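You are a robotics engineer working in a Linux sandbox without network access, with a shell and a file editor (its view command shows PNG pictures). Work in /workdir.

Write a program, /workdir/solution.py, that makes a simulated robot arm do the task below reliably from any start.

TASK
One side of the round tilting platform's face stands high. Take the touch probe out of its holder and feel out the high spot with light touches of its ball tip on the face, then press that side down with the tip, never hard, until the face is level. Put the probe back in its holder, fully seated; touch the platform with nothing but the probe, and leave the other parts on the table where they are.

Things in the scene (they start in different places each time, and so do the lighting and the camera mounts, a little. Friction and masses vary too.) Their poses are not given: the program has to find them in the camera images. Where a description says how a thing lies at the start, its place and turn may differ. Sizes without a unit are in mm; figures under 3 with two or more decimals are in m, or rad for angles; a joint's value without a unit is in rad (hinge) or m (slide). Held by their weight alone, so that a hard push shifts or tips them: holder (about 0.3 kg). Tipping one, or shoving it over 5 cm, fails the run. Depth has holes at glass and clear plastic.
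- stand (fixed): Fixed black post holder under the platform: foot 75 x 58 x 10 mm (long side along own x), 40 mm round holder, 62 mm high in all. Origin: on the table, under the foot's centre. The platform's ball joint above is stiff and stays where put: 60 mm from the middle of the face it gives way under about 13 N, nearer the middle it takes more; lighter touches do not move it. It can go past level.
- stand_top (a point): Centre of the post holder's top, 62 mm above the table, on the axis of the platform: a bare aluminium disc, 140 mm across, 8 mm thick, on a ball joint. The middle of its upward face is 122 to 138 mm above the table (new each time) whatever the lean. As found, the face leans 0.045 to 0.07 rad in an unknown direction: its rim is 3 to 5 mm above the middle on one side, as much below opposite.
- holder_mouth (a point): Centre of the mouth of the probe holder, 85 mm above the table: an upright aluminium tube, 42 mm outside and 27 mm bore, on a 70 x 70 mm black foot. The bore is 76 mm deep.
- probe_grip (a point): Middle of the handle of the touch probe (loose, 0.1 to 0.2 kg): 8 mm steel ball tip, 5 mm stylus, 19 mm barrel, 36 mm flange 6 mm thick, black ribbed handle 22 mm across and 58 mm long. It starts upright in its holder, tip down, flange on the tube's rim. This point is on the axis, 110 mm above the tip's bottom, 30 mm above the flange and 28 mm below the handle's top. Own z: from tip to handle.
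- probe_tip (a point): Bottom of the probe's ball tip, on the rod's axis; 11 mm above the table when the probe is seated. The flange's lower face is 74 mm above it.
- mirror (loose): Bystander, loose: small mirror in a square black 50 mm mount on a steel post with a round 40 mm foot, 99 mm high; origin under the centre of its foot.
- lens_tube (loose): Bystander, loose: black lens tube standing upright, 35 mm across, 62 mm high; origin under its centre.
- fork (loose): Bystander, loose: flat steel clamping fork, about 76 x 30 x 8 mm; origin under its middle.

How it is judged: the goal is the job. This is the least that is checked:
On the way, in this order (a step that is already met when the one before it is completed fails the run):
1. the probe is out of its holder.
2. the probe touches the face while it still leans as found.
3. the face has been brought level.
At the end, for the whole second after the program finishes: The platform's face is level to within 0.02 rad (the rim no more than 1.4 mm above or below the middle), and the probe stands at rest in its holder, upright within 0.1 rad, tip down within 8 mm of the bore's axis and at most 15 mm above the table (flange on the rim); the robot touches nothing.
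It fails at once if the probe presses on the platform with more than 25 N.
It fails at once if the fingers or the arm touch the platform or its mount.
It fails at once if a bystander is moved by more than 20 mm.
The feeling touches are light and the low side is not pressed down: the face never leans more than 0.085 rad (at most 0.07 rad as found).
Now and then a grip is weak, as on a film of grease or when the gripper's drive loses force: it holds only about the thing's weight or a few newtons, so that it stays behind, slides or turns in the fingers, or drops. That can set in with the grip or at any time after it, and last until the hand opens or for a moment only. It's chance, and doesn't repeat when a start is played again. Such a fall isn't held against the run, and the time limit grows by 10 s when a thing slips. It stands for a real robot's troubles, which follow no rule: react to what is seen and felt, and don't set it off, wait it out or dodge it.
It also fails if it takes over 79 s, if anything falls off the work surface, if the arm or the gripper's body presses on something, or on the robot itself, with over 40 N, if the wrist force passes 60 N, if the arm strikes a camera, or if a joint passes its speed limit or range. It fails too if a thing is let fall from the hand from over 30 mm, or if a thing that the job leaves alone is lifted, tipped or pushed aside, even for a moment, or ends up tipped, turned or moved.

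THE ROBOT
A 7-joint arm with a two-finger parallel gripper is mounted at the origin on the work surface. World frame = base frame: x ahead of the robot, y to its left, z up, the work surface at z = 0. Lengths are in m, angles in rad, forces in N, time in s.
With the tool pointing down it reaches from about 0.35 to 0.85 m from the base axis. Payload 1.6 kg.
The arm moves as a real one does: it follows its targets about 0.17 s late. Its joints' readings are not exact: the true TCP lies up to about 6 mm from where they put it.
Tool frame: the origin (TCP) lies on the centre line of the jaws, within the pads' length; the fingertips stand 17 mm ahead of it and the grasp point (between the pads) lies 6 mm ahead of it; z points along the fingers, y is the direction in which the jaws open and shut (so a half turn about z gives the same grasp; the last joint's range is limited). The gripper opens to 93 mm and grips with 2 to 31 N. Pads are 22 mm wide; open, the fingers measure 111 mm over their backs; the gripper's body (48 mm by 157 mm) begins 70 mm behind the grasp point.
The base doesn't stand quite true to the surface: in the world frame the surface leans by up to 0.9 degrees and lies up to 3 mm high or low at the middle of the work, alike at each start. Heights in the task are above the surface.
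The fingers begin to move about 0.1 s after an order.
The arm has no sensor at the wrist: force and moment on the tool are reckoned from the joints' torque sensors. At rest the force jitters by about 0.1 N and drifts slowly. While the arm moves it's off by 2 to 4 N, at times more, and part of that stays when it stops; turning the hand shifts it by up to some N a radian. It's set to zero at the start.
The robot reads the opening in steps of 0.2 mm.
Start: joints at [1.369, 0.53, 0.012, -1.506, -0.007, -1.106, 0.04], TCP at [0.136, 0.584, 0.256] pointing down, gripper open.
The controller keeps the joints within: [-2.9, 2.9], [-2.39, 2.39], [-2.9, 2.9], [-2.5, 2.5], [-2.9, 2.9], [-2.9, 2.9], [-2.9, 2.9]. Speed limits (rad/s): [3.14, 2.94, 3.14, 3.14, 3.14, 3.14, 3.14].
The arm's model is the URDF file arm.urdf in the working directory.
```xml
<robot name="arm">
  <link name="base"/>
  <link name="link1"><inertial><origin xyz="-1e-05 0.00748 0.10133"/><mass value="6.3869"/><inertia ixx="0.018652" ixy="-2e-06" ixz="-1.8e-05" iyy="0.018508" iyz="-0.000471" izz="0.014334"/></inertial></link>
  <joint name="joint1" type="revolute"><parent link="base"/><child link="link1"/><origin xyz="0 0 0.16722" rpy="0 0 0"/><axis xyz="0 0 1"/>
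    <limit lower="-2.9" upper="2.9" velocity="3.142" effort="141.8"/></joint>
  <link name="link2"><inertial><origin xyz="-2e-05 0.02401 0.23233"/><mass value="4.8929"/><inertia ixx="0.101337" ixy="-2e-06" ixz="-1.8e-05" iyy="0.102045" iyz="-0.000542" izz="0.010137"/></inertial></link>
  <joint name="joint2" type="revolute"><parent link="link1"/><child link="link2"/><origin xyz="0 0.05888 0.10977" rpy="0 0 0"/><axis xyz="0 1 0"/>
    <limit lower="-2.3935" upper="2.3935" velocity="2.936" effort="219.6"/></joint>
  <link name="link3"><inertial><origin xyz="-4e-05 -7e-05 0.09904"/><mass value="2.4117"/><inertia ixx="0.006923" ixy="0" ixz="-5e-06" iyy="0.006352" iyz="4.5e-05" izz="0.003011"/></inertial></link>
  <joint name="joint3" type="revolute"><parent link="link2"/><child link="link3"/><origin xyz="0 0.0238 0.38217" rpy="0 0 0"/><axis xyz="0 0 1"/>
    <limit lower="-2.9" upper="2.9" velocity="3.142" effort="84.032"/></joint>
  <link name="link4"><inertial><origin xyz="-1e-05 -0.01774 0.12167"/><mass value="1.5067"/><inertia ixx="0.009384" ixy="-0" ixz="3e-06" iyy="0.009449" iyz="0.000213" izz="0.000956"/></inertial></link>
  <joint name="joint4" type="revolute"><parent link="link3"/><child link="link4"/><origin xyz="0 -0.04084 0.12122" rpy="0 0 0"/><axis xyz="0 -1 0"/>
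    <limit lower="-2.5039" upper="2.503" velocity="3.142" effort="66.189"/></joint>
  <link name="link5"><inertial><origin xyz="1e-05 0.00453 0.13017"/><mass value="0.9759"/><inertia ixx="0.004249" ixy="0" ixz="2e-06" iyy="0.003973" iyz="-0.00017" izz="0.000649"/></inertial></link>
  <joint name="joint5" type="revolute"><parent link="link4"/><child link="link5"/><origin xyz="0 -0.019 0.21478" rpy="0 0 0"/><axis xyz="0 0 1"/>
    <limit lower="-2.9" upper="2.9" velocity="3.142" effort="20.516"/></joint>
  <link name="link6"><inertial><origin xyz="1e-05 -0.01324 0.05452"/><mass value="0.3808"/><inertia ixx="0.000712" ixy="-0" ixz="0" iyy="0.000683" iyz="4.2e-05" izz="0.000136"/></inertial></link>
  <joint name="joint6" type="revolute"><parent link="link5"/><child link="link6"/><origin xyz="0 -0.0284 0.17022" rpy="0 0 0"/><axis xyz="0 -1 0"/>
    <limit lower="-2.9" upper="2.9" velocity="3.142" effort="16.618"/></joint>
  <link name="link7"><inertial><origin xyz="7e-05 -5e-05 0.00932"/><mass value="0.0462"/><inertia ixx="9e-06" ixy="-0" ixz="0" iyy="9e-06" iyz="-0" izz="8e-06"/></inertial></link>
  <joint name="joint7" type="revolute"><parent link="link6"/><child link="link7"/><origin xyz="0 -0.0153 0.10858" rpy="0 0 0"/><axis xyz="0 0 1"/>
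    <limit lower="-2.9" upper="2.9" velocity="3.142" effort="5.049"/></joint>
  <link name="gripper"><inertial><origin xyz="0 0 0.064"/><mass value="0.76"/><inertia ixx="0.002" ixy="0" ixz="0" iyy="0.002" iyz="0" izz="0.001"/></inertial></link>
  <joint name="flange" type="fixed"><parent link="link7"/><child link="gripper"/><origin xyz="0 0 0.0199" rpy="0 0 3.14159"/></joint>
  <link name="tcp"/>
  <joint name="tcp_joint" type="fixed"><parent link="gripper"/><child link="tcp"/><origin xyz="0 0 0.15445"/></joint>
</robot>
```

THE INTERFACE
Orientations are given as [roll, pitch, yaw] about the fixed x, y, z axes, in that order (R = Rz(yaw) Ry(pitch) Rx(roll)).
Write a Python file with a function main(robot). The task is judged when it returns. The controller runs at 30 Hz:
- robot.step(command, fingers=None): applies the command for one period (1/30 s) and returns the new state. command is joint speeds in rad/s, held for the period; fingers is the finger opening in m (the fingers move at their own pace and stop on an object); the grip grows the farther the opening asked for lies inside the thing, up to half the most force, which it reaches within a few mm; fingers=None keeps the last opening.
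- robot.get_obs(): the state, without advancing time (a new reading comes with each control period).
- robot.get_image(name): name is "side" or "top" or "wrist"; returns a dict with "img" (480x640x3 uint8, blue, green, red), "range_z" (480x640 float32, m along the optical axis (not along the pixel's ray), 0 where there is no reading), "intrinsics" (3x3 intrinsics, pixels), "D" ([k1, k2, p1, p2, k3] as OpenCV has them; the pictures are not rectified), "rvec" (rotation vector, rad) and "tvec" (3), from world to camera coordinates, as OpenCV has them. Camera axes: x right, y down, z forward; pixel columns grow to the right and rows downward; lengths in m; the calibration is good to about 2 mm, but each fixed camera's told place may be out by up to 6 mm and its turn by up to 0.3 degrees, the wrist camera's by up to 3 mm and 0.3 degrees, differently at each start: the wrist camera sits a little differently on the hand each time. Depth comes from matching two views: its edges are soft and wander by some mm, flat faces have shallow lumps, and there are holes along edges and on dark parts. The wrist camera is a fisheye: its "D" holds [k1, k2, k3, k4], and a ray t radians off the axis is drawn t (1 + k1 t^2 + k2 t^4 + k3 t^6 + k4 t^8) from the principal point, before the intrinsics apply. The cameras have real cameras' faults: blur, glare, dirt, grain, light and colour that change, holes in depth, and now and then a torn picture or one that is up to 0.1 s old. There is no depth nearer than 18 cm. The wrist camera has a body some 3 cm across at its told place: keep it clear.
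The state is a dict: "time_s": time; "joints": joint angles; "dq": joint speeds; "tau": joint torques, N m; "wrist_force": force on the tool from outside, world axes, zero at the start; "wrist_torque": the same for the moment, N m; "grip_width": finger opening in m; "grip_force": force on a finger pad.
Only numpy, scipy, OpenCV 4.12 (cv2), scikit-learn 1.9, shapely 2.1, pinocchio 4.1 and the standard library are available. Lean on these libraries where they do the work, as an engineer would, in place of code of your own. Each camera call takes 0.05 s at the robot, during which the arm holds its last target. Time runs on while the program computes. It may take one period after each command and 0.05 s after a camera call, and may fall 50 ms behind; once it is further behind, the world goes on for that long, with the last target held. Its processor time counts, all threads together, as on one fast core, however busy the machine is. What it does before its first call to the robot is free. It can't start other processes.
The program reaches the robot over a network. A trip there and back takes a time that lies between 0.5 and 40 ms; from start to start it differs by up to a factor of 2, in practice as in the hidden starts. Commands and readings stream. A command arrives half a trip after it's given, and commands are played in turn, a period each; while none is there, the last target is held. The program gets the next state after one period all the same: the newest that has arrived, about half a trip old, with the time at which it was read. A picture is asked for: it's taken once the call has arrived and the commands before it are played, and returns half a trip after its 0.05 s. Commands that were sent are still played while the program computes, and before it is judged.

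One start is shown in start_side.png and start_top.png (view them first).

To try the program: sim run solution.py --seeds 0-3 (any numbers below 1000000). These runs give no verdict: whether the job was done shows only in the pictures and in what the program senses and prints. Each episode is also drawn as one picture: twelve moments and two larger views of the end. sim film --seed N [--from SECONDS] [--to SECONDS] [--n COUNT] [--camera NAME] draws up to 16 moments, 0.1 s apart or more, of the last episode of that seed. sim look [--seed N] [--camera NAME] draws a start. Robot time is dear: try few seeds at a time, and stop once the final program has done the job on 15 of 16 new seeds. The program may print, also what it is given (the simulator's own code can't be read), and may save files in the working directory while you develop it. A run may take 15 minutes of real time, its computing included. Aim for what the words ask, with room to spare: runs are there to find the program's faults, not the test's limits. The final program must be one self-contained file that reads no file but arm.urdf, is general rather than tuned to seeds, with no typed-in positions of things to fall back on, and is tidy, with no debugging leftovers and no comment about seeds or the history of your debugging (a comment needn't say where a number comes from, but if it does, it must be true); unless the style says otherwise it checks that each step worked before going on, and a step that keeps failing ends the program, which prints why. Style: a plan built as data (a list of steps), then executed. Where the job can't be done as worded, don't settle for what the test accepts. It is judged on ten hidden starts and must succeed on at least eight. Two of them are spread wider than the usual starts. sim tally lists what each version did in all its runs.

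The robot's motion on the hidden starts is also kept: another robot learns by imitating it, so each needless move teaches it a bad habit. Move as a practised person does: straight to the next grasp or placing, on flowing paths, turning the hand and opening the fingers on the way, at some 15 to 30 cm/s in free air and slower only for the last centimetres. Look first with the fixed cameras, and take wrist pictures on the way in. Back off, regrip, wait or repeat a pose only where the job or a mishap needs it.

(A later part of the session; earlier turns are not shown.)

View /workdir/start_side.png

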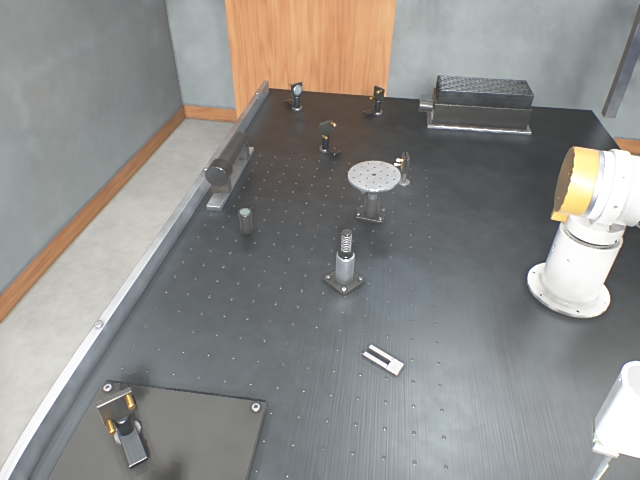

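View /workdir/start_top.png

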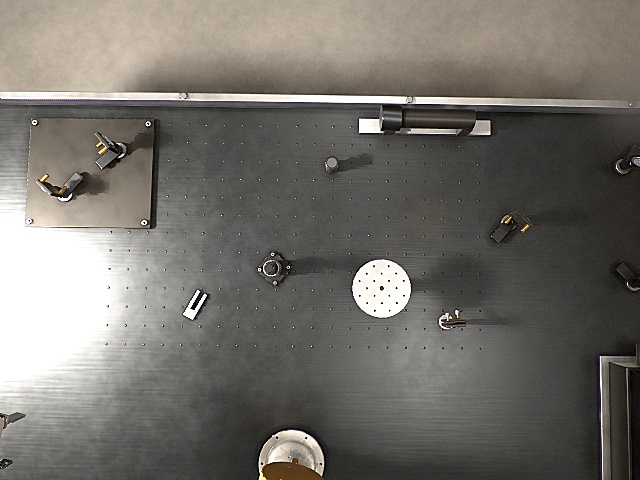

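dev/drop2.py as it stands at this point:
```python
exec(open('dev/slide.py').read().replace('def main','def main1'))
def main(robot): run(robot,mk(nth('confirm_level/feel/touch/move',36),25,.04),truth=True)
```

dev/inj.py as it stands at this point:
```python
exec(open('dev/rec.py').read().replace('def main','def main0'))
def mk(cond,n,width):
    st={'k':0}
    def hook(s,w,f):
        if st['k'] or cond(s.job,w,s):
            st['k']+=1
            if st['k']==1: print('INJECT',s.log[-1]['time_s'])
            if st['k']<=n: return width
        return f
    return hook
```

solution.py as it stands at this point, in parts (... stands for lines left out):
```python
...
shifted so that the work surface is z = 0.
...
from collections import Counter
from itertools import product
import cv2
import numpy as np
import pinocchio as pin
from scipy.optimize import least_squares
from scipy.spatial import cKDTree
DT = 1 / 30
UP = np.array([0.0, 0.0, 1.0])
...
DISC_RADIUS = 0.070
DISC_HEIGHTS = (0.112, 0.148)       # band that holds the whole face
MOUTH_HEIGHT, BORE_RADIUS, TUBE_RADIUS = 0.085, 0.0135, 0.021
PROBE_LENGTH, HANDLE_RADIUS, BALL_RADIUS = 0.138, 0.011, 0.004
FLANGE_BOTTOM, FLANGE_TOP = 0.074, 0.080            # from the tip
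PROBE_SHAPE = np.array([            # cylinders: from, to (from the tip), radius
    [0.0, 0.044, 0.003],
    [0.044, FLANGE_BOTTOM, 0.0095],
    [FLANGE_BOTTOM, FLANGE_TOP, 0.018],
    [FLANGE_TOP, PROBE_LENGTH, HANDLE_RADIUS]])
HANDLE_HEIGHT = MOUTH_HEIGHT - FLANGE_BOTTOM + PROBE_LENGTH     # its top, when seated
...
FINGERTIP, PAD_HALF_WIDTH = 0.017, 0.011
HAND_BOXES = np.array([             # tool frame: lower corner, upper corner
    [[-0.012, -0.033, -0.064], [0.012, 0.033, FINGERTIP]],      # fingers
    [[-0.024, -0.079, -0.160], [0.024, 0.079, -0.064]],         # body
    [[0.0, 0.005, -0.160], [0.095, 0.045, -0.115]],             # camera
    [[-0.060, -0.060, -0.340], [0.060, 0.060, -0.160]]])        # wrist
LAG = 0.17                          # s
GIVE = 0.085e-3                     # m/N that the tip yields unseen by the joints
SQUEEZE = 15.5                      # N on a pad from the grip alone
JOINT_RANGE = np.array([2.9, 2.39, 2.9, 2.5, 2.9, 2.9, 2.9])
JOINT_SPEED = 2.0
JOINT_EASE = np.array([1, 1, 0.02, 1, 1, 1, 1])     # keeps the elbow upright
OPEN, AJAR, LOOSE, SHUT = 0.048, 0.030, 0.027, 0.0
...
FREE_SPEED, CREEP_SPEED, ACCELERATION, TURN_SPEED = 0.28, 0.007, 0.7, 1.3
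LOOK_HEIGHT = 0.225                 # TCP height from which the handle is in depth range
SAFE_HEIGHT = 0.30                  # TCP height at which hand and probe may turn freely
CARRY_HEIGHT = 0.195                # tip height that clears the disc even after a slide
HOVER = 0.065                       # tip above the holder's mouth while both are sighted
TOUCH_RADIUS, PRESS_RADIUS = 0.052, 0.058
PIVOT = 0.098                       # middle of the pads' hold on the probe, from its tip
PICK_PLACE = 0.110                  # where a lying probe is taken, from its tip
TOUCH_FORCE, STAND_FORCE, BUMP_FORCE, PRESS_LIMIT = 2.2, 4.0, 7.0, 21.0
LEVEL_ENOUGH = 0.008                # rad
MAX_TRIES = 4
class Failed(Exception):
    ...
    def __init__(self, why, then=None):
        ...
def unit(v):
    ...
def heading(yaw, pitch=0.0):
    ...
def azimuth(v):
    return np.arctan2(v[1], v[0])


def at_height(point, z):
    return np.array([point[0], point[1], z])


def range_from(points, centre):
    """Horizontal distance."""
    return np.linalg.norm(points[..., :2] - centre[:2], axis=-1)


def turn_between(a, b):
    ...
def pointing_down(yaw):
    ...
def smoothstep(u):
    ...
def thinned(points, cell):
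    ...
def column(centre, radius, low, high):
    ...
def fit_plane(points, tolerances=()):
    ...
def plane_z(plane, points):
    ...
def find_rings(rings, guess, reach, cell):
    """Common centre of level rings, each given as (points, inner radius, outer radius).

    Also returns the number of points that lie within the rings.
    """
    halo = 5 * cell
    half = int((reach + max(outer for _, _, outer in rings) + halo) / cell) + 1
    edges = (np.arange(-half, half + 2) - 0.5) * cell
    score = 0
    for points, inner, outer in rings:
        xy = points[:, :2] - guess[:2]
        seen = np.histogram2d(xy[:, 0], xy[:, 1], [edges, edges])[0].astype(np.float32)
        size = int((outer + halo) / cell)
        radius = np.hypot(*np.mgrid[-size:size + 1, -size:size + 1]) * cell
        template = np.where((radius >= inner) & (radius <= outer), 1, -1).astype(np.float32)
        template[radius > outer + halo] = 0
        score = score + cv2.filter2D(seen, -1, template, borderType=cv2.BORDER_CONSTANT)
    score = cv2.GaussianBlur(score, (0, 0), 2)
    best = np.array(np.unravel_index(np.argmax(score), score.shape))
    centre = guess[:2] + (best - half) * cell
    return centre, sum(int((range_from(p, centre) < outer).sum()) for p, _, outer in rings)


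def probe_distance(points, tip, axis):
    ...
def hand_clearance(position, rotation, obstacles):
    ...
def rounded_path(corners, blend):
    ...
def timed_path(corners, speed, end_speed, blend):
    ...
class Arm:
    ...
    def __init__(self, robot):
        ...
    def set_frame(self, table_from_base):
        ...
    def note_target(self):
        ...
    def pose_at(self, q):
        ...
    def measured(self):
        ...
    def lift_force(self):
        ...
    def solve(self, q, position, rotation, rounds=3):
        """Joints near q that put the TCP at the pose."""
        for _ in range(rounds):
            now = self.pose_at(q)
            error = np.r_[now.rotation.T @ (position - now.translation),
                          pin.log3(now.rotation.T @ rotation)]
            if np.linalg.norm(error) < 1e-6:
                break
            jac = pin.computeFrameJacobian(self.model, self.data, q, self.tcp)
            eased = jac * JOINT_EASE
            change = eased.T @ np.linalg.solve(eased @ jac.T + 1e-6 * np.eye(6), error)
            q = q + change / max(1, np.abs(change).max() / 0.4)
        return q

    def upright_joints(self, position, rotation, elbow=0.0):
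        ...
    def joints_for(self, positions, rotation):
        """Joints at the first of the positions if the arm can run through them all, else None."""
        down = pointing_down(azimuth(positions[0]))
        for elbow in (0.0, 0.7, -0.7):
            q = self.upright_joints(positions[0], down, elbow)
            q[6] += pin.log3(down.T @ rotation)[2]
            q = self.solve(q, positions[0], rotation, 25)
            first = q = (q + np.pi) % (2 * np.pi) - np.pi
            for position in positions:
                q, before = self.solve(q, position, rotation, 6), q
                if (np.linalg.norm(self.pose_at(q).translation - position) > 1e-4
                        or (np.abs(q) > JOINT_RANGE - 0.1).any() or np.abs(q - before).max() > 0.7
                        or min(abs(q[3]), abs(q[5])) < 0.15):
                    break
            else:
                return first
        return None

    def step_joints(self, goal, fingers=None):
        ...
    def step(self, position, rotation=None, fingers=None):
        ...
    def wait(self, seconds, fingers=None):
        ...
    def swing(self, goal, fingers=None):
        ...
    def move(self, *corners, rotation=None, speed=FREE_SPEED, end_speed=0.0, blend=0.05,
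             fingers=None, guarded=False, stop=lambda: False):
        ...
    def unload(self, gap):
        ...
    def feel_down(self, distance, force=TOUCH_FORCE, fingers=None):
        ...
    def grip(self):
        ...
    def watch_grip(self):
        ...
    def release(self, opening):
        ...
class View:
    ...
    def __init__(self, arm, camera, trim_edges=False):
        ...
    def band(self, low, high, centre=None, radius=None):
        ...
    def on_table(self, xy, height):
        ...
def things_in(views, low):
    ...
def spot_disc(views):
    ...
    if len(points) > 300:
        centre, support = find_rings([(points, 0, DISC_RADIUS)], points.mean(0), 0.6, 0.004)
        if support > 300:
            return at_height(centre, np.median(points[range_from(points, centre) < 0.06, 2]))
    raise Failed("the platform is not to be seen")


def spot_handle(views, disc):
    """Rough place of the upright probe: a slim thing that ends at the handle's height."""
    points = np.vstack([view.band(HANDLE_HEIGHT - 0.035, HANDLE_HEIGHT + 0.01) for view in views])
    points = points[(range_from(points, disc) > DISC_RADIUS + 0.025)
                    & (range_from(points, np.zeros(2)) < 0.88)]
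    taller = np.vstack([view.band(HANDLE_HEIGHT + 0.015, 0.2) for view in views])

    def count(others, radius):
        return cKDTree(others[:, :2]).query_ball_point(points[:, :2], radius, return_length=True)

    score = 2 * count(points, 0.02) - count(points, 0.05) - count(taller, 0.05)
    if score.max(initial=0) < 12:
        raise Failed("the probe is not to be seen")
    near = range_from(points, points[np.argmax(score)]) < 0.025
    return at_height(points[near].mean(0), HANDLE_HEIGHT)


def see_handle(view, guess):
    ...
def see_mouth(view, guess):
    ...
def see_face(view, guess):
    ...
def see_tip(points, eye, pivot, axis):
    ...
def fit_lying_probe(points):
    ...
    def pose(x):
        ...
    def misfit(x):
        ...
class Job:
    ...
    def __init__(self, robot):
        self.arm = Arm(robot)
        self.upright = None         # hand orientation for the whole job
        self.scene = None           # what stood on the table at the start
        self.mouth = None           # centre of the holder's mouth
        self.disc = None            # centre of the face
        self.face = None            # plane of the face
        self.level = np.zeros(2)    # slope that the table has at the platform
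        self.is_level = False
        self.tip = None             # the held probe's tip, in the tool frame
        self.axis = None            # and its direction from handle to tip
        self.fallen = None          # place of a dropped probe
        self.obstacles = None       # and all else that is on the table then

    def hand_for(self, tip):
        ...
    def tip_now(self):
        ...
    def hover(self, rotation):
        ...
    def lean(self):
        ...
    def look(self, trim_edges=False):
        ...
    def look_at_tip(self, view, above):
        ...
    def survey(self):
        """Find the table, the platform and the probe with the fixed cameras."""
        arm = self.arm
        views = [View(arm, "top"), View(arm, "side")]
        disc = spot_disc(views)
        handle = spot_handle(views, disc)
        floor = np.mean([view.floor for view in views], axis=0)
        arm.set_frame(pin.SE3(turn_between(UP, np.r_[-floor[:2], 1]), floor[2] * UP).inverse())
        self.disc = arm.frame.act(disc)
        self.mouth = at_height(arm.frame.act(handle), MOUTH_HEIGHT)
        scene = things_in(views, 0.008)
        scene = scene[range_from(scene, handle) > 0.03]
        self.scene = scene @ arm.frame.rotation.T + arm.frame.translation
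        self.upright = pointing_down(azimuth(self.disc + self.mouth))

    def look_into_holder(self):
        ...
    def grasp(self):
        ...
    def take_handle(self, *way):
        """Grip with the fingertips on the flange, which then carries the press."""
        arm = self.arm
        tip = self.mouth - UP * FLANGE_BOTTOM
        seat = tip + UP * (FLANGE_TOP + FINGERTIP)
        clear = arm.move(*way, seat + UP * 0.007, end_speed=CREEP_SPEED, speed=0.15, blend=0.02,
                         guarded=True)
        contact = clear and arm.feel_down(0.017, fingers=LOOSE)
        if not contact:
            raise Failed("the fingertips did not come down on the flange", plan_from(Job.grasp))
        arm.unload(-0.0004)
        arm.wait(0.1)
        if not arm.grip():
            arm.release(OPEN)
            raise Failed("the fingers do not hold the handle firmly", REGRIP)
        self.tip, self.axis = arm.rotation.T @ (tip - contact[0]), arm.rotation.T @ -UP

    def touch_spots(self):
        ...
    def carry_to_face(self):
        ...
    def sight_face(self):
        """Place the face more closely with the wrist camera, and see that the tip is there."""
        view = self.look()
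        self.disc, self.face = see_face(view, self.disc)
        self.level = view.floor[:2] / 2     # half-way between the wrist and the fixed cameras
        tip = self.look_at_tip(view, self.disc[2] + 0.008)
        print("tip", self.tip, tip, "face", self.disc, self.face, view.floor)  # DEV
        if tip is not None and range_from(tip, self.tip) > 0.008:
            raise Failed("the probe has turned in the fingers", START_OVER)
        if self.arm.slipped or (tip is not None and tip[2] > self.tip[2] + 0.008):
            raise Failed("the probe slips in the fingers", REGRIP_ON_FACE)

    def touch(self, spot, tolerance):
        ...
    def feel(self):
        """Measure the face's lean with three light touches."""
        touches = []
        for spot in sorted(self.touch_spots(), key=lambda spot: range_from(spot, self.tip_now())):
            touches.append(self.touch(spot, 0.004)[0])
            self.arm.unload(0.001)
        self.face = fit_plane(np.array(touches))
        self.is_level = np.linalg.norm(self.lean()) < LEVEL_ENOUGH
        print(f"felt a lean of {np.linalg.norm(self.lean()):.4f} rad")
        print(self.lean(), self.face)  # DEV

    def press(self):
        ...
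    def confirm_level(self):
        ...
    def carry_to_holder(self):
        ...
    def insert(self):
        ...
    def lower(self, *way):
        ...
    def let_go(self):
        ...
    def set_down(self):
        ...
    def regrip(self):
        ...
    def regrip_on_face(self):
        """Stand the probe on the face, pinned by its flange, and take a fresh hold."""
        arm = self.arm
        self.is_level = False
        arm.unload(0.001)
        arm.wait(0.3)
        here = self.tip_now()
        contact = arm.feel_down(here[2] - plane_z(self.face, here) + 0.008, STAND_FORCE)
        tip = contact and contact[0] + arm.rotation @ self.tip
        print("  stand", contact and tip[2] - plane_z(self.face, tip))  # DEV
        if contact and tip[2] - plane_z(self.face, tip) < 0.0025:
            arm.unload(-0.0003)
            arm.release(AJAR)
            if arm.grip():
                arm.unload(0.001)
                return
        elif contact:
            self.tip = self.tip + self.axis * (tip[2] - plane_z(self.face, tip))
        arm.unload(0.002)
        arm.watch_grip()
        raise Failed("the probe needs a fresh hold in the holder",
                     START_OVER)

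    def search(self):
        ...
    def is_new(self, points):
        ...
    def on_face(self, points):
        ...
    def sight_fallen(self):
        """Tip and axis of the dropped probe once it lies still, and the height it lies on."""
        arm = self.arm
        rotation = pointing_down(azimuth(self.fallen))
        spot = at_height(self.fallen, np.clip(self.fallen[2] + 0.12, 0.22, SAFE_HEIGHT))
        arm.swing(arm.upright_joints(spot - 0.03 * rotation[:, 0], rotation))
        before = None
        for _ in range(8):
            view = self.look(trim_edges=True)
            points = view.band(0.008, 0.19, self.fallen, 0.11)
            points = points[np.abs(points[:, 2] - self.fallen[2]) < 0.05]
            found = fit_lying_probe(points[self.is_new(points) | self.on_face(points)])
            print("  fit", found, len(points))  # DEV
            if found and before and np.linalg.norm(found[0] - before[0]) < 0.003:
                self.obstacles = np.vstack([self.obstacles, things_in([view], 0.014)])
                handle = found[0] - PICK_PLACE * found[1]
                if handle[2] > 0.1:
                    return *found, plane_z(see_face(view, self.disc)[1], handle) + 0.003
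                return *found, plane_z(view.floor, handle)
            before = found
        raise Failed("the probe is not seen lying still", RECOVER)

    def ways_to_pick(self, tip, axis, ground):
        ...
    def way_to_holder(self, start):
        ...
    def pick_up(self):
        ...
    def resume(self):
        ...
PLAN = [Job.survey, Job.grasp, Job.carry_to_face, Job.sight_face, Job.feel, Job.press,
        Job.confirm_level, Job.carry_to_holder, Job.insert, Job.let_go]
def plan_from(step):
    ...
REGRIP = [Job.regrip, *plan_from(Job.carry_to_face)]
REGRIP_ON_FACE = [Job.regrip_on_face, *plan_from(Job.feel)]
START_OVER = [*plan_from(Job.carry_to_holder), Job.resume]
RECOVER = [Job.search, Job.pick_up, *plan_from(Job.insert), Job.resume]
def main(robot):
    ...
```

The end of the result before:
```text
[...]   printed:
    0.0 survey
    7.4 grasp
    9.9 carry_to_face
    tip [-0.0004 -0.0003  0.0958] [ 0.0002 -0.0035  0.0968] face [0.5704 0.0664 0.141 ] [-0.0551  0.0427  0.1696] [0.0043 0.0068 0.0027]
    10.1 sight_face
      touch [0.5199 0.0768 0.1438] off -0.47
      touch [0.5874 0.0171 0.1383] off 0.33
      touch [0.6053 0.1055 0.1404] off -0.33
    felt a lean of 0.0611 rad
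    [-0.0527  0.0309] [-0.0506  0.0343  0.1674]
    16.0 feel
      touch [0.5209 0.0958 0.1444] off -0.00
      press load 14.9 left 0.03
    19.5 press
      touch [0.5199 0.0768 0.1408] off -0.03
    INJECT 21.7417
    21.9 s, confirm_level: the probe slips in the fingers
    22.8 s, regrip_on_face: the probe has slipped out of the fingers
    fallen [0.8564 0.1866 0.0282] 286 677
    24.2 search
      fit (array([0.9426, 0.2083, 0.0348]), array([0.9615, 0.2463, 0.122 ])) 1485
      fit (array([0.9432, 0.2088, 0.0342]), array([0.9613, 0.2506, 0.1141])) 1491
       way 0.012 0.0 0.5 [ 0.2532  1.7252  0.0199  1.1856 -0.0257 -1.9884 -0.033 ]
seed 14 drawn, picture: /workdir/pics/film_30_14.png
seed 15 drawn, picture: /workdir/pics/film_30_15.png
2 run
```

```bash
cd /workdir; python3 - <<'E'
s=open('solution.py').read()
s=s.replace('''            q = q + change / max(1, np.abs(change).max() / 0.4)
''','''            q = q + change / max(1, np.abs(change).max() / 0.4)
            q[3] = min(q[3], -0.15)         # the elbow stays bent, and up
''').replace("or min(abs(q[3]), abs(q[5])) < 0.15","or abs(q[5]) < 0.15")
s=s.replace('''        spot = at_height(self.fallen, np.clip(self.fallen[2] + 0.12, 0.22, SAFE_HEIGHT))
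        arm.swing(arm.upright_joints(spot - 0.03 * rotation[:, 0], rotation))
''','''        spot = np.clip(np.linalg.norm(self.fallen[:2]) - 0.03, 0.3, 0.8) * rotation[:, 0]
        spot[2] = np.clip(self.fallen[2] + 0.12, 0.22, SAFE_HEIGHT)
        arm.swing(arm.upright_joints(spot, rotation))
''')
open('solution.py','w').write(s)
E
cat > dev/sv.py <<'E'
exec(open('dev/rec.py').read().replace('def main','def main0'))
def main(robot):
    from scipy.spatial import cKDTree
    a=S['Arm'](robot); V=[S['View'](a,'top'),S['View'](a,'side')]; d=S['spot_disc'](V); h=S['spot_handle'](V,d); rf=S['range_from']
    P=np.vstack([v.band(.114,.159) for v in V]); P=P[(rf(P,d)>.095)&(rf(P,np.zeros(2))<.88)]
    c=lambda r:cKDTree(P[:,:2]).query_ball_point(P[:,:2],r,return_length=True); sc=2*c(.02)-c(.05); o=rf(P,h)>.05
    print('S',d,h,'dist %.3f'%rf(d,h),'n',[len(v.band(.114,.159,h,.025)) for v in V],'score',sc.max(),'other',sc[o].max(initial=0),P[o][sc[o].argmax()] if o.any() else '',[len(v.band(.112,.148,d,.07)) for v in V])
E
sim run dev/sv.py --seeds 100-123 | grep -E "^ +S|rror|Fail"; sim run dev/drop2.py --seeds 15 | tail -32
```

```text
    S [0.4792 0.0837 0.1229] [ 0.5086 -0.2225  0.149 ] dist 0.308 n [85, 91] score 174 other 32 [ 0.1169 -0.8533  0.1479] [2293, 2088]
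    S [ 0.5015 -0.2072  0.1341] [0.5653 0.0443 0.149 ] dist 0.259 n [63, 123] score 185 other 8 [ 0.1183 -0.8535  0.1526] [2529, 1101]
    S [ 0.5308 -0.0251  0.1314] [ 0.4623 -0.3378  0.149 ] dist 0.320 n [83, 91] score 173 other 4 [ 0.2381 -0.8378  0.1578] [2254, 1651]
    S [ 0.5766 -0.3078  0.1342] [ 0.6288 -0.0137  0.149 ] dist 0.299 n [72, 105] score 180 other 5 [ 0.2409 -0.8407  0.1353] [2442, 842]
    S [0.6245 0.0884 0.1291] [ 0.5865 -0.2204  0.149 ] dist 0.311 n [73, 77] score 147 other 5 [ 0.2269 -0.841   0.16  ] [2384, 2041]
    S [0.5444 0.1681 0.1294] [ 0.5809 -0.2132  0.149 ] dist 0.383 n [71, 85] score 145 other 8 [ 0.1146 -0.8514  0.1464] [2435, 2358]
    S [ 0.6197 -0.1239  0.1262] [0.4865 0.1058 0.149 ] dist 0.266 n [85, 140] score 222 other 0 [ 0.1183 -0.8468  0.1365] [2250, 1203]
    S [0.4668 0.0251 0.1221] [ 0.4424 -0.2984  0.149 ] dist 0.324 n [82, 60] score 137 other 4 [ 0.1149 -0.8526  0.1443] [2247, 1706]
    S [0.5415 0.0116 0.1282] [ 0.3947 -0.3048  0.149 ] dist 0.349 n [84, 67] score 145 other 6 [ 0.2212 -0.8416  0.135 ] [2454, 1629]
    S [ 0.525  -0.3104  0.1351] [0.5529 0.0594 0.149 ] dist 0.371 n [83, 111] score 142 other 0 [ 0.1193 -0.8333  0.1346] [2312, 808]
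    S [ 0.5826 -0.2473  0.1289] [0.686  0.0204 0.149 ] dist 0.287 n [70, 113] score 177 other 33 [ 0.1183 -0.859   0.1367] [2430, 895]
    S [ 0.5106 -0.0907  0.1333] [ 0.4318 -0.3691  0.149 ] dist 0.289 n [78, 64] score 138 other 27 [ 0.1178 -0.8554  0.1443] [2283, 1370]
    S [0.563  0.078  0.1358] [ 0.6581 -0.2568  0.149 ] dist 0.348 n [61, 63] score 122 other 29 [ 0.1214 -0.8552  0.1484] [2476, 2073]
    S [ 0.5244 -0.012   0.1334] [ 0.6299 -0.2056  0.149 ] dist 0.221 n [69, 92] score 155 other 13 [ 0.1194 -0.8531  0.1355] [2342, 1480]
    S [ 0.5119 -0.3228  0.127 ] [ 0.5661 -0.0824  0.149 ] dist 0.246 n [77, 115] score 188 other 34 [ 0.1179 -0.8577  0.151 ] [2410, 842]
    S [ 0.3497 -0.3016  0.1244] [0.5158 0.0022 0.149 ] dist 0.346 n [70, 116] score 184 other 25 [ 0.1194 -0.8542  0.1272] [2565, 940]
    S [0.4705 0.2093 0.1196] [ 0.623  -0.0934  0.149 ] dist 0.339 n [61, 90] score 151 other 34 [ 0.1154 -0.8527  0.1349] [2287, 2683]
    S [ 0.4492 -0.0501  0.126 ] [ 0.4723 -0.3218  0.149 ] dist 0.273 n [91, 71] score 156 other 10 [ 0.12   -0.8528  0.1338] [2426, 1485]
    S [ 0.5212 -0.195   0.1383] [0.4843 0.1927 0.149 ] dist 0.390 n [71, 161] score 225 other 19 [ 0.1193 -0.8526  0.1438] [2446, 1176]
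    S [0.6132 0.0683 0.1365] [ 0.6076 -0.295   0.149 ] dist 0.363 n [73, 68] score 141 other 6 [ 0.6201 -0.0295  0.1082] [2457, 1698]
    S [ 0.5016 -0.0829  0.1291] [ 0.4107 -0.303   0.149 ] dist 0.238 n [79, 79] score 154 other 2 [0.1326 0.6416 0.1198] [2331, 1275]
    S [0.4647 0.1138 0.1307] [ 0.4366 -0.1336  0.149 ] dist 0.249 n [69, 87] score 145 other 1 [ 0.1206 -0.8411  0.1479] [2309, 2116]
    S [ 0.5774 -0.0196  0.1351] [ 0.5269 -0.2717  0.149 ] dist 0.257 n [65, 72] score 136 other 21 [ 0.124  -0.8555  0.149 ] [2325, 1615]
    S [ 0.6037 -0.1487  0.1288] [0.6654 0.0634 0.149 ] dist 0.221 n [69, 121] score 184 other 31 [ 0.1162 -0.8514  0.1459] [2282, 1224]
    24.4 search
      fit (array([0.9939, 0.2264, 0.0353]), array([0.9661, 0.2244, 0.1278])) 2568
      fit (array([0.9946, 0.2272, 0.0342]), array([0.9666, 0.2276, 0.1181])) 2433
       way 0.012 0.0 0.7 [ 0.5196  0.9414 -0.6616 -1.0381  0.9295 -0.5538 -0.5473]
    35.5 pick_up
    tip [0.0792 0.     0.0806] [0.0805 0.0026 0.0797] mouth [ 0.4396 -0.2773  0.0905] [ 0.4361 -0.2863  0.0897]
      seat [ 0.0004 -0.0003  0.0009]
    39.0 insert
    41.5 let_go
    41.5 resume
    45.0 grasp
    47.5 carry_to_face
    tip [-0.0005 -0.0002  0.0957] [ 0.0011 -0.0029  0.095 ] face [0.5695 0.0669 0.141 ] [-0.0038  0.012   0.1423] [0.004  0.0068 0.0028]
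    47.7 sight_face
      touch [0.519  0.0773 0.1408] off -0.45
      touch [0.5865 0.0176 0.1406] off 0.31
      touch [0.6044 0.1059 0.1409] off -0.38
    felt a lean of 0.0021 rad
    [-0.0021  0.    ] [-0.0001  0.0034  0.1406]
    53.6 feel
    53.6 press
    53.6 confirm_level
    55.8 carry_to_holder
    tip [-0.0005 -0.0002  0.0957] [ 0.0014 -0.0031  0.0949] mouth [ 0.4401 -0.2783  0.0906] [ 0.4396 -0.2773  0.0905]
      seat [ 0.0004 -0.0003  0.0004]
    59.4 insert
    60.9 let_go
    done: the face is level and the probe is back in its holder
    data/r_56_6.pkl grip 0.0..22.8 frame slope [ 0.0023 -0.0125]
    TRUTH lean [array([-0.0084,  0.0039]), array([-0.0076,  0.0039])] 0.0089
seed 15 drawn, picture: /workdir/pics/film_55_15.png
1 run
```

```bash
cd /workdir; python3 - <<'E'
s=open('solution.py').read()
s=s.replace("np.zeros(2)) < 0.88)]","np.zeros(2)) < 0.82)]")
s=s.replace('''        self.is_level = False
        self.tip = None ''','''        self.seen_slope = None      # of the face, by the wrist camera, until it has been felt
        self.is_level = False
        self.tip = None ''')
s=s.replace('''        tip = self.look_at_tip(view, self.disc[2] + 0.008)
''','''        self.seen_slope = self.face[:2]
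        tip = self.look_at_tip(view, self.disc[2] + 0.008)
''')
s=s.replace('''        self.face = fit_plane(np.array(touches))
''','''        self.face = fit_plane(np.array(touches))
        if self.seen_slope is not None:
            # Felt and seen slope differ by the camera's tilt, which also skews the table's slope.
            self.level += np.clip((self.face[:2] - self.seen_slope) / 2, -0.005, 0.005)
            self.seen_slope = None
''')
s=s.replace('''            if arm.grip():
                arm.unload(0.001)
                return
        elif contact:
''','''            if not arm.grip():
                raise Failed("the fingers do not hold the handle firmly")
            arm.unload(0.001)
            return
        if contact:                 # it has slid, and sticks there
''')
s=s.replace('''fresh hold in the holder",
                     START_OVER)''','''fresh hold in the holder", START_OVER)''')
s=''.join(l for l in s.splitlines(True) if not l.rstrip().endswith('# DEV'))
open('solution.py','w').write(s)
E
awk 'length>100{print FILENAME": "FNR": "length}' solution.py; sed -n '/^class Job/,$p' solution.py
```

```text
solution.py: 643: 101
solution.py: 876: 102
class Job:
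    """What is known about the scene, and the steps that the plans are made of."""

    def __init__(self, robot):
        self.arm = Arm(robot)
        self.upright = None         # hand orientation for the whole job
        self.scene = None           # what stood on the table at the start
        self.mouth = None           # centre of the holder's mouth
        self.disc = None            # centre of the face
        self.face = None            # plane of the face
        self.level = np.zeros(2)    # slope that the table has at the platform
        self.seen_slope = None      # of the face, by the wrist camera, until it has been felt
        self.is_level = False
        self.tip = None             # the held probe's tip, in the tool frame
        self.axis = None            # and its direction from handle to tip
        self.fallen = None          # place of a dropped probe
        self.obstacles = None       # and all else that is on the table then

    def hand_for(self, tip):
        """TCP position that puts the probe's tip at a point."""
        return tip - self.arm.rotation @ self.tip

    def tip_now(self):
        return self.arm.position + self.arm.rotation @ self.tip

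    def hover(self, rotation):
        """TCP position for sighting the holder; a slanted hand stands back to be in depth range."""
        return self.mouth + UP * HOVER - rotation @ self.tip - 0.05 * at_height(rotation[:, 2], 0)

    def lean(self):
        return self.face[:2] - self.level

    def look(self, trim_edges=False):
        """A wrist picture, once the arm has caught up with its target."""
        self.arm.wait(LAG)
        return View(self.arm, "wrist", trim_edges)

    def look_at_tip(self, view, above):
        """The tip as seen among the points that are higher than `above` and off the platform."""
        hand, points = self.arm.measured, view.points[view.points[:, 2] > above]
        points = points[(range_from(points, self.disc) > DISC_RADIUS + 0.015)
                        | (points[:, 2] > self.disc[2] + 0.008)]
        return see_tip((points - hand.translation) @ hand.rotation, hand.actInv(view.eye),
                       self.tip - PIVOT * self.axis, self.axis)

    def survey(self):
        """Find the table, the platform and the probe with the fixed cameras."""
        arm = self.arm
        views = [View(arm, "top"), View(arm, "side")]
        disc = spot_disc(views)
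        handle = spot_handle(views, disc)
        floor = np.mean([view.floor for view in views], axis=0)
        arm.set_frame(pin.SE3(turn_between(UP, np.r_[-floor[:2], 1]), floor[2] * UP).inverse())
        self.disc = arm.frame.act(disc)
        self.mouth = at_height(arm.frame.act(handle), MOUTH_HEIGHT)
        scene = things_in(views, 0.008)
        scene = scene[range_from(scene, handle) > 0.03]
        self.scene = scene @ arm.frame.rotation.T + arm.frame.translation
        self.upright = pointing_down(azimuth(self.disc + self.mouth))

    def look_into_holder(self):
        """Bring the empty hand over the holder; the handle's top if the probe stands there."""
        arm = self.arm
        spot = at_height(self.mouth, LOOK_HEIGHT)
        if np.linalg.norm(pin.log3(arm.rotation.T @ self.upright)[:2]) > 0.2:
            arm.move(at_height(arm.position, max(arm.position[2], LOOK_HEIGHT)))
            arm.swing(arm.upright_joints(spot, self.upright), OPEN)
        elif range_from(arm.position, spot) > 0.03:
            arm.move(spot + UP * 0.025, spot, rotation=self.upright, fingers=OPEN)
        else:
            arm.move(at_height(arm.position, LOOK_HEIGHT), rotation=self.upright, fingers=OPEN)
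        top = see_handle(self.look(), self.mouth)
        if top is None:
            top = see_handle(self.look(), self.mouth)
        if top is not None:
            self.mouth = top - UP * (HANDLE_HEIGHT - MOUTH_HEIGHT)
        return top

    def grasp(self):
        """Come down around the handle of the probe in its holder, and take it."""
        top = self.look_into_holder()
        if top is None:
            raise Failed("the wrist camera does not see the probe in the holder")
        self.take_handle(top + UP * 0.035)

    def take_handle(self, *way):
        """Grip with the fingertips on the flange, which then carries the press."""
        arm = self.arm
        tip = self.mouth - UP * FLANGE_BOTTOM
        seat = tip + UP * (FLANGE_TOP + FINGERTIP)
        clear = arm.move(*way, seat + UP * 0.007, end_speed=CREEP_SPEED, speed=0.15, blend=0.02,
                         guarded=True)
        contact = clear and arm.feel_down(0.017, fingers=LOOSE)
        if not contact:
            raise Failed("the fingertips did not come down on the flange", plan_from(Job.grasp))
        arm.unload(-0.0004)
        arm.wait(0.1)
        if not arm.grip():
            arm.release(OPEN)
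            raise Failed("the fingers do not hold the handle firmly", REGRIP)
        self.tip, self.axis = arm.rotation.T @ (tip - contact[0]), arm.rotation.T @ -UP

    def touch_spots(self):
        """Three spots round the face; over the first, the hand hides least of it."""
        yaw = azimuth(self.upright[:, 0]) + np.pi
        return [self.disc + TOUCH_RADIUS * heading(yaw + k * 2 * np.pi / 3) for k in range(3)]

    def carry_to_face(self):
        """Draw the probe from the holder and bring it over the platform."""
        arm = self.arm
        spot = self.touch_spots()[0]
        corners = [at_height(self.tip_now(), CARRY_HEIGHT + 0.005),
                   at_height(spot, CARRY_HEIGHT), at_height(spot, CARRY_HEIGHT - 0.02)]
        if not arm.move(*map(self.hand_for, corners), blend=0.06,
                        stop=lambda: arm.slipped and range_from(self.tip_now(), self.mouth) < 0.004):
            raise Failed("the probe slips as it is drawn", [Job.set_down, *REGRIP])

    def sight_face(self):
        """Place the face more closely with the wrist camera, and see that the tip is there."""
        view = self.look()
        self.disc, self.face = see_face(view, self.disc)
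        self.level = view.floor[:2] / 2     # half-way between the wrist and the fixed cameras
        self.seen_slope = self.face[:2]
        tip = self.look_at_tip(view, self.disc[2] + 0.008)
        if tip is not None and range_from(tip, self.tip) > 0.008:
            raise Failed("the probe has turned in the fingers", START_OVER)
        if self.arm.slipped or (tip is not None and tip[2] > self.tip[2] + 0.008):
            raise Failed("the probe slips in the fingers", REGRIP_ON_FACE)

    def touch(self, spot, tolerance):
        """Hop to a spot on the face and feel it. Returns the tip's place and the free force."""
        arm = self.arm
        here, there = self.tip_now(), at_height(spot, plane_z(self.face, spot))
        hop = max(here[2], there[2]) + 0.014
        if here[2] > there[2] + 0.02:
            corners = [there + UP * 0.02]
        else:
            corners = [at_height(here, hop), at_height(there, hop)]
        corners.append(there + UP * (tolerance + 0.001))
        clear = arm.move(*map(self.hand_for, corners), end_speed=CREEP_SPEED, blend=0.03,
                         speed=0.2, guarded=True, stop=lambda: arm.slipped)
        contact = clear and arm.feel_down(2 * tolerance + 0.003)
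        if arm.slipped:
            raise Failed("the probe slips in the fingers", REGRIP_ON_FACE)
        if contact:
            tip = contact[0] + arm.rotation @ self.tip
            if abs(tip[2] - plane_z(self.face, tip)) < tolerance:
                return tip, contact[1]
        arm.move(arm.position + UP * 0.04)
        raise Failed("the face was not felt where it should be", plan_from(Job.sight_face))

    def feel(self):
        """Measure the face's lean with three light touches."""
        touches = []
        for spot in sorted(self.touch_spots(), key=lambda spot: range_from(spot, self.tip_now())):
            touches.append(self.touch(spot, 0.004)[0])
            self.arm.unload(0.001)
        self.face = fit_plane(np.array(touches))
        if self.seen_slope is not None:
            # Felt and seen slope differ by the camera's tilt, which also skews the table's slope.
            self.level += np.clip((self.face[:2] - self.seen_slope) / 2, -0.005, 0.005)
            self.seen_slope = None
        self.is_level = np.linalg.norm(self.lean()) < LEVEL_ENOUGH
        print(f"felt a lean of {np.linalg.norm(self.lean()):.4f} rad")

    def press(self):
        """Press the high side down to the height of the middle."""
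        if self.is_level:
            return
        arm = self.arm
        tip, free = self.touch(self.disc + PRESS_RADIUS * heading(azimuth(self.lean())), 0.003)
        self.face = np.r_[self.level, plane_z(self.face, self.disc) - self.level @ self.disc[:2]]
        goal = plane_z(self.face, tip)
        deepest = arm.position[2] - (tip[2] - goal) - 0.008
        while arm.position[2] > deepest:
            load = arm.lift_force - free
            left = arm.measured.act(self.tip)[2] + GIVE * load - goal
            if load > PRESS_LIMIT or left < 0.0001:
                break
            speed = 0.006 if load < 8 else np.clip(2 * left, 0.0015, 0.004)
            arm.step(arm.position - UP * speed * DT)
        arm.unload(0.001)

    def confirm_level(self):
        """Feel the face again, and press once more if it still leans."""
        if not self.is_level:
            self.feel()
        if not self.is_level:
            raise Failed("the face still leans", plan_from(Job.press))

    def carry_to_holder(self):
        """Bring the probe from the platform to just above the holder."""
        arm = self.arm
        here, height = self.tip_now(), self.disc[2] + 0.045
        corners = [at_height(here, max(here[2], height)), at_height(self.mouth, height),
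                   self.mouth + UP * HOVER]
        if not arm.move(*map(self.hand_for, corners),
                        stop=lambda: arm.slipped and range_from(self.tip_now(), self.disc) < 0.06):
            raise Failed("the probe slips in the fingers", REGRIP_ON_FACE)

    def insert(self):
        """Line the tip up with the holder's mouth and lower the probe into the bore."""
        arm = self.arm
        view = self.look()
        mouth = see_mouth(view, self.mouth)
        tip = self.look_at_tip(view, self.mouth[2] + 0.02)
        if mouth is not None:
            self.mouth = mouth
        if tip is not None:
            slide = (tip - self.tip) @ self.axis
            aside = tip - self.tip - slide * self.axis
            if np.hypot(aside[0], aside[2]) > 0.007:
                self.axis = unit((tip - self.tip + PIVOT * self.axis) * [1, 0, 1])
                self.tip = tip
                plumb = turn_between(arm.rotation @ self.axis, -UP) @ arm.rotation
                arm.move(self.hover(plumb), rotation=plumb)
                raise Failed("the probe has turned in the fingers")
            self.tip = tip if abs(slide) > 0.005 else self.tip + aside
        if not self.lower(self.hand_for(self.mouth + UP * 0.015)):
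            arm.move(self.hand_for(self.mouth + UP * HOVER), self.hover(arm.rotation), blend=0.02)
            raise Failed("the probe did not slide into the holder")

    def lower(self, *way):
        """Lower the probe along the bore; True if its flange came to rest on the rim."""
        arm = self.arm
        seat = self.hand_for(self.mouth - UP * FLANGE_BOTTOM)
        speed = 0.025 if arm.slipped else 0.08      # a probe that has slid arrives early
        if not arm.move(*way, seat + UP * 0.006, speed=speed, end_speed=CREEP_SPEED, blend=0.02,
                        guarded=True):
            arm.wait(0.3)
        contact = arm.feel_down(0.05)
        arm.unload(0.0005)
        arm.wait(LAG)
        return contact is not None and contact[0][2] - seat[2] < (0.05 if arm.slipped else 0.012)

    def let_go(self):
        """Open, rise clear of the handle and see that the probe stands in the holder."""
        self.arm.release(OPEN)
        if self.look_into_holder() is None:
            raise Failed("the probe does not stand in the holder", RECOVER)

    # Steps for mishaps.

    def set_down(self):
        """Take a probe that slips as it is drawn straight back into the holder."""
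        self.lower()

    def regrip(self):
        """Take a fresh hold of the probe where it stands in the holder."""
        self.arm.release(OPEN)
        self.take_handle()

    def regrip_on_face(self):
        """Stand the probe on the face, pinned by its flange, and take a fresh hold."""
        arm = self.arm
        self.is_level = False
        arm.unload(0.001)
        arm.wait(0.3)
        here = self.tip_now()
        contact = arm.feel_down(here[2] - plane_z(self.face, here) + 0.008, STAND_FORCE)
        tip = contact and contact[0] + arm.rotation @ self.tip
        if contact and tip[2] - plane_z(self.face, tip) < 0.0025:
            arm.unload(-0.0003)
            arm.release(AJAR)
            if not arm.grip():
                raise Failed("the fingers do not hold the handle firmly")
            arm.unload(0.001)
            return
        if contact:                 # it has slid, and sticks there
            self.tip = self.tip + self.axis * (tip[2] - plane_z(self.face, tip))
        arm.unload(0.002)
        arm.watch_grip()
        raise Failed("the probe needs a fresh hold in the holder", START_OVER)

    def search(self):
        """Find out where a lost probe has got to."""
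        arm = self.arm
        if range_from(arm.position, self.mouth) < 0.03 and self.look_into_holder() is not None:
            return self.resume()
        arm.move(at_height(arm.position, max(arm.position[2], SAFE_HEIGHT)), fingers=OPEN)
        arm.wait(0.6)
        *fixed, wrist = [View(arm, camera, trim_edges=True) for camera in ("top", "side", "wrist")]
        if range_from(arm.position, self.disc) < 0.15:      # it may have struck the face
            self.disc, self.face = see_face(wrist, self.disc)
            self.is_level = False
        self.obstacles = things_in([*fixed, wrist], 0.014)
        close = things_in([wrist], 0.014)
        new = np.vstack([self.obstacles[self.is_new(self.obstacles)], close[self.on_face(close)]])
        if len(new) < 30:
            raise Failed("the probe is not to be seen")
        crowd = cKDTree(new).query_ball_point(new, 0.03, return_length=True)
        self.fallen = new[np.argmax(crowd)]
        if range_from(self.fallen, self.mouth) < 0.02 and self.look_into_holder() is not None:
            return self.resume()

    def is_new(self, points):
        """Which points are of nothing that stood on the table at the start."""
        off_disc, off_holder = range_from(points, self.disc), range_from(points, self.mouth)
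        known = ((off_holder < TUBE_RADIUS + 0.005) & (points[:, 2] < self.mouth[2] + 0.01)
                 | (off_disc < np.where(points[:, 2] > 0.09, DISC_RADIUS + 0.015, 0.032)))
        return ~known & (cKDTree(self.scene).query(points, distance_upper_bound=0.011)[0] > 1)

    def on_face(self, points):
        """Which of the wrist camera's points are of something that lies on the face."""
        if self.face is None:
            return np.zeros(len(points), bool)
        return ((range_from(points, self.disc) < DISC_RADIUS + 0.05)
                & (points[:, 2] > plane_z(self.face, points) + 0.006))

    def sight_fallen(self):
        """Tip and axis of the dropped probe once it lies still, and the height it lies on."""
        arm = self.arm
        rotation = pointing_down(azimuth(self.fallen))
        spot = np.clip(np.linalg.norm(self.fallen[:2]) - 0.03, 0.3, 0.8) * rotation[:, 0]
        spot[2] = np.clip(self.fallen[2] + 0.12, 0.22, SAFE_HEIGHT)
        arm.swing(arm.upright_joints(spot, rotation))
        before = None
        for _ in range(8):
            view = self.look(trim_edges=True)
            points = view.band(0.008, 0.19, self.fallen, 0.11)
            points = points[np.abs(points[:, 2] - self.fallen[2]) < 0.05]
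            found = fit_lying_probe(points[self.is_new(points) | self.on_face(points)])
            if found and before and np.linalg.norm(found[0] - before[0]) < 0.003:
                self.obstacles = np.vstack([self.obstacles, things_in([view], 0.014)])
                handle = found[0] - PICK_PLACE * found[1]
                if handle[2] > 0.1:
                    return *found, plane_z(see_face(view, self.disc)[1], handle) + 0.003
                return *found, plane_z(view.floor, handle)
            before = found
        raise Failed("the probe is not seen lying still", RECOVER)

    def ways_to_pick(self, tip, axis, ground):
        """Slanted grips on the lying handle, each with a clear way in and out.

        The way runs back along the probe if its tip lies under something.
        """
        y = unit(np.cross(axis, UP))
        normal = np.cross(y, axis)
        handle = tip - PICK_PLACE * axis
        depth = min(handle[2] - ground - 0.004, 0.012)      # of the pads, below the axis
        others = self.obstacles
        if ground > 0.1:
            others = others[others[:, 2] > ground + 0.008]
        overhead = others[others[:, 2] > tip[2] + 0.03]
        for least_gap, back, slant in product((0.012, 0.004), (0.0, 0.03, 0.06, 0.09),
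                                              (0.7, 0.5, 0.3, 0.1)):
            retreat = -back * heading(azimuth(axis))
            if depth < 0.003 or any((range_from(overhead, tip + retreat - along * axis) < 0.012).any()
                                    for along in np.arange(0, FLANGE_TOP, 0.01)):
                continue
            z = np.sin(slant) * axis - np.cos(slant) * normal
            rotation = np.column_stack([np.cross(y, z), y, z])
            position = handle - depth * normal - rotation @ [-PAD_HALF_WIDTH, 0, FINGERTIP]
            entry = position + 0.03 * UP + retreat
            way = [at_height(entry, SAFE_HEIGHT), entry, position + 0.03 * UP, position]
            passed = [*np.linspace(*way[:2], 8), *np.linspace(*way[1:3], 3), position]
            if all(hand_clearance(p, rotation, others) > least_gap for p in passed[::-1]):
                q = self.arm.joints_for(passed, rotation)
                if q is not None:
                    yield q, way, rotation

    def way_to_holder(self, start):
        """Joints that hold the slanted probe upright over the holder, or None."""
        arm = self.arm
        others = self.obstacles[range_from(self.obstacles, self.mouth) > 0.035]
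        ways = []
        for yaw in np.arange(12) * np.pi / 6:
            rotation = pin.exp3(UP * yaw) @ turn_between(self.axis, -UP)
            hover = self.hover(rotation)
            way = [hover + UP * 0.05, hover, self.mouth - UP * FLANGE_BOTTOM - rotation @ self.tip]
            if min(hand_clearance(position, rotation, others) for position in way) < 0.02:
                continue
            q = arm.joints_for(way, rotation)
            if q is not None and all(arm.pose_at(between).act(self.tip)[2] > 0.17
                                     for between in np.linspace(start, q, 8)):
                ways.append((np.linalg.norm(q - start), q))
        return min(ways, key=lambda way: way[0])[1] if ways else None

    def pick_up(self):
        """Take the lying probe at a slant, so that a turn of the hand stands it upright."""
        arm = self.arm
        tip, axis, ground = self.sight_fallen()
        self.obstacles = np.vstack([
            self.obstacles[probe_distance(self.obstacles, tip, axis) > 0.018],
            column(self.mouth, TUBE_RADIUS, 0, self.mouth[2]),
            column(self.disc, 0.025, 0, self.disc[2] - 0.01),
            column(self.disc, DISC_RADIUS, self.disc[2] - 0.012, self.disc[2] - 0.004)])
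        for start, way, rotation in self.ways_to_pick(tip, axis, ground):
            self.tip, self.axis = rotation.T @ (tip - way[-1]), rotation.T @ axis
            over_holder = self.way_to_holder(start)
            if over_holder is not None:
                break
        else:
            raise Failed("the probe lies where the hand cannot take it", RECOVER)
        arm.swing(start, OPEN)
        clear = arm.move(*way[1:], speed=0.2, blend=0.02, guarded=True)
        arm.wait(LAG)
        if not (clear and arm.grip()):
            arm.release(OPEN)
            arm.move(*way[2::-1], blend=0.02)
            raise Failed("the fingers did not get the lying probe", RECOVER)
        arm.move(*way[2::-1], speed=0.2, blend=0.02)
        arm.swing(over_holder)
        arm.move(self.hover(arm.rotation))

    def resume(self):
        """The steps that are left once the probe stands in its holder again."""
        return [] if self.is_level else plan_from(Job.grasp)


PLAN = [Job.survey, Job.grasp, Job.carry_to_face, Job.sight_face, Job.feel, Job.press,
        Job.confirm_level, Job.carry_to_holder, Job.insert, Job.let_go]


def plan_from(step):
    return PLAN[PLAN.index(step):]


# Plans that take over after a mishap.
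REGRIP = [Job.regrip, *plan_from(Job.carry_to_face)]
REGRIP_ON_FACE = [Job.regrip_on_face, *plan_from(Job.feel)]
START_OVER = [*plan_from(Job.carry_to_holder), Job.resume]
RECOVER = [Job.search, Job.pick_up, *plan_from(Job.insert), Job.resume]


def main(robot):
    job = Job(robot)
    steps, failures = list(PLAN), Counter()
    while steps:
        step = steps.pop(0)
        try:
            then = step(job)
        except Failed as failure:
            print(f"{job.arm.state['time_s']:.1f} s, {step.__name__}: {failure}")
            failures[step] += 1
            if failures[step] == MAX_TRIES:
                print(f"giving up: {step.__name__} keeps failing")
                return
            then = [step, *steps] if failure.then is None else failure.then
        if then is not None:
            steps = list(then)
    print("done: the face is level and the probe is back in its holder")
```

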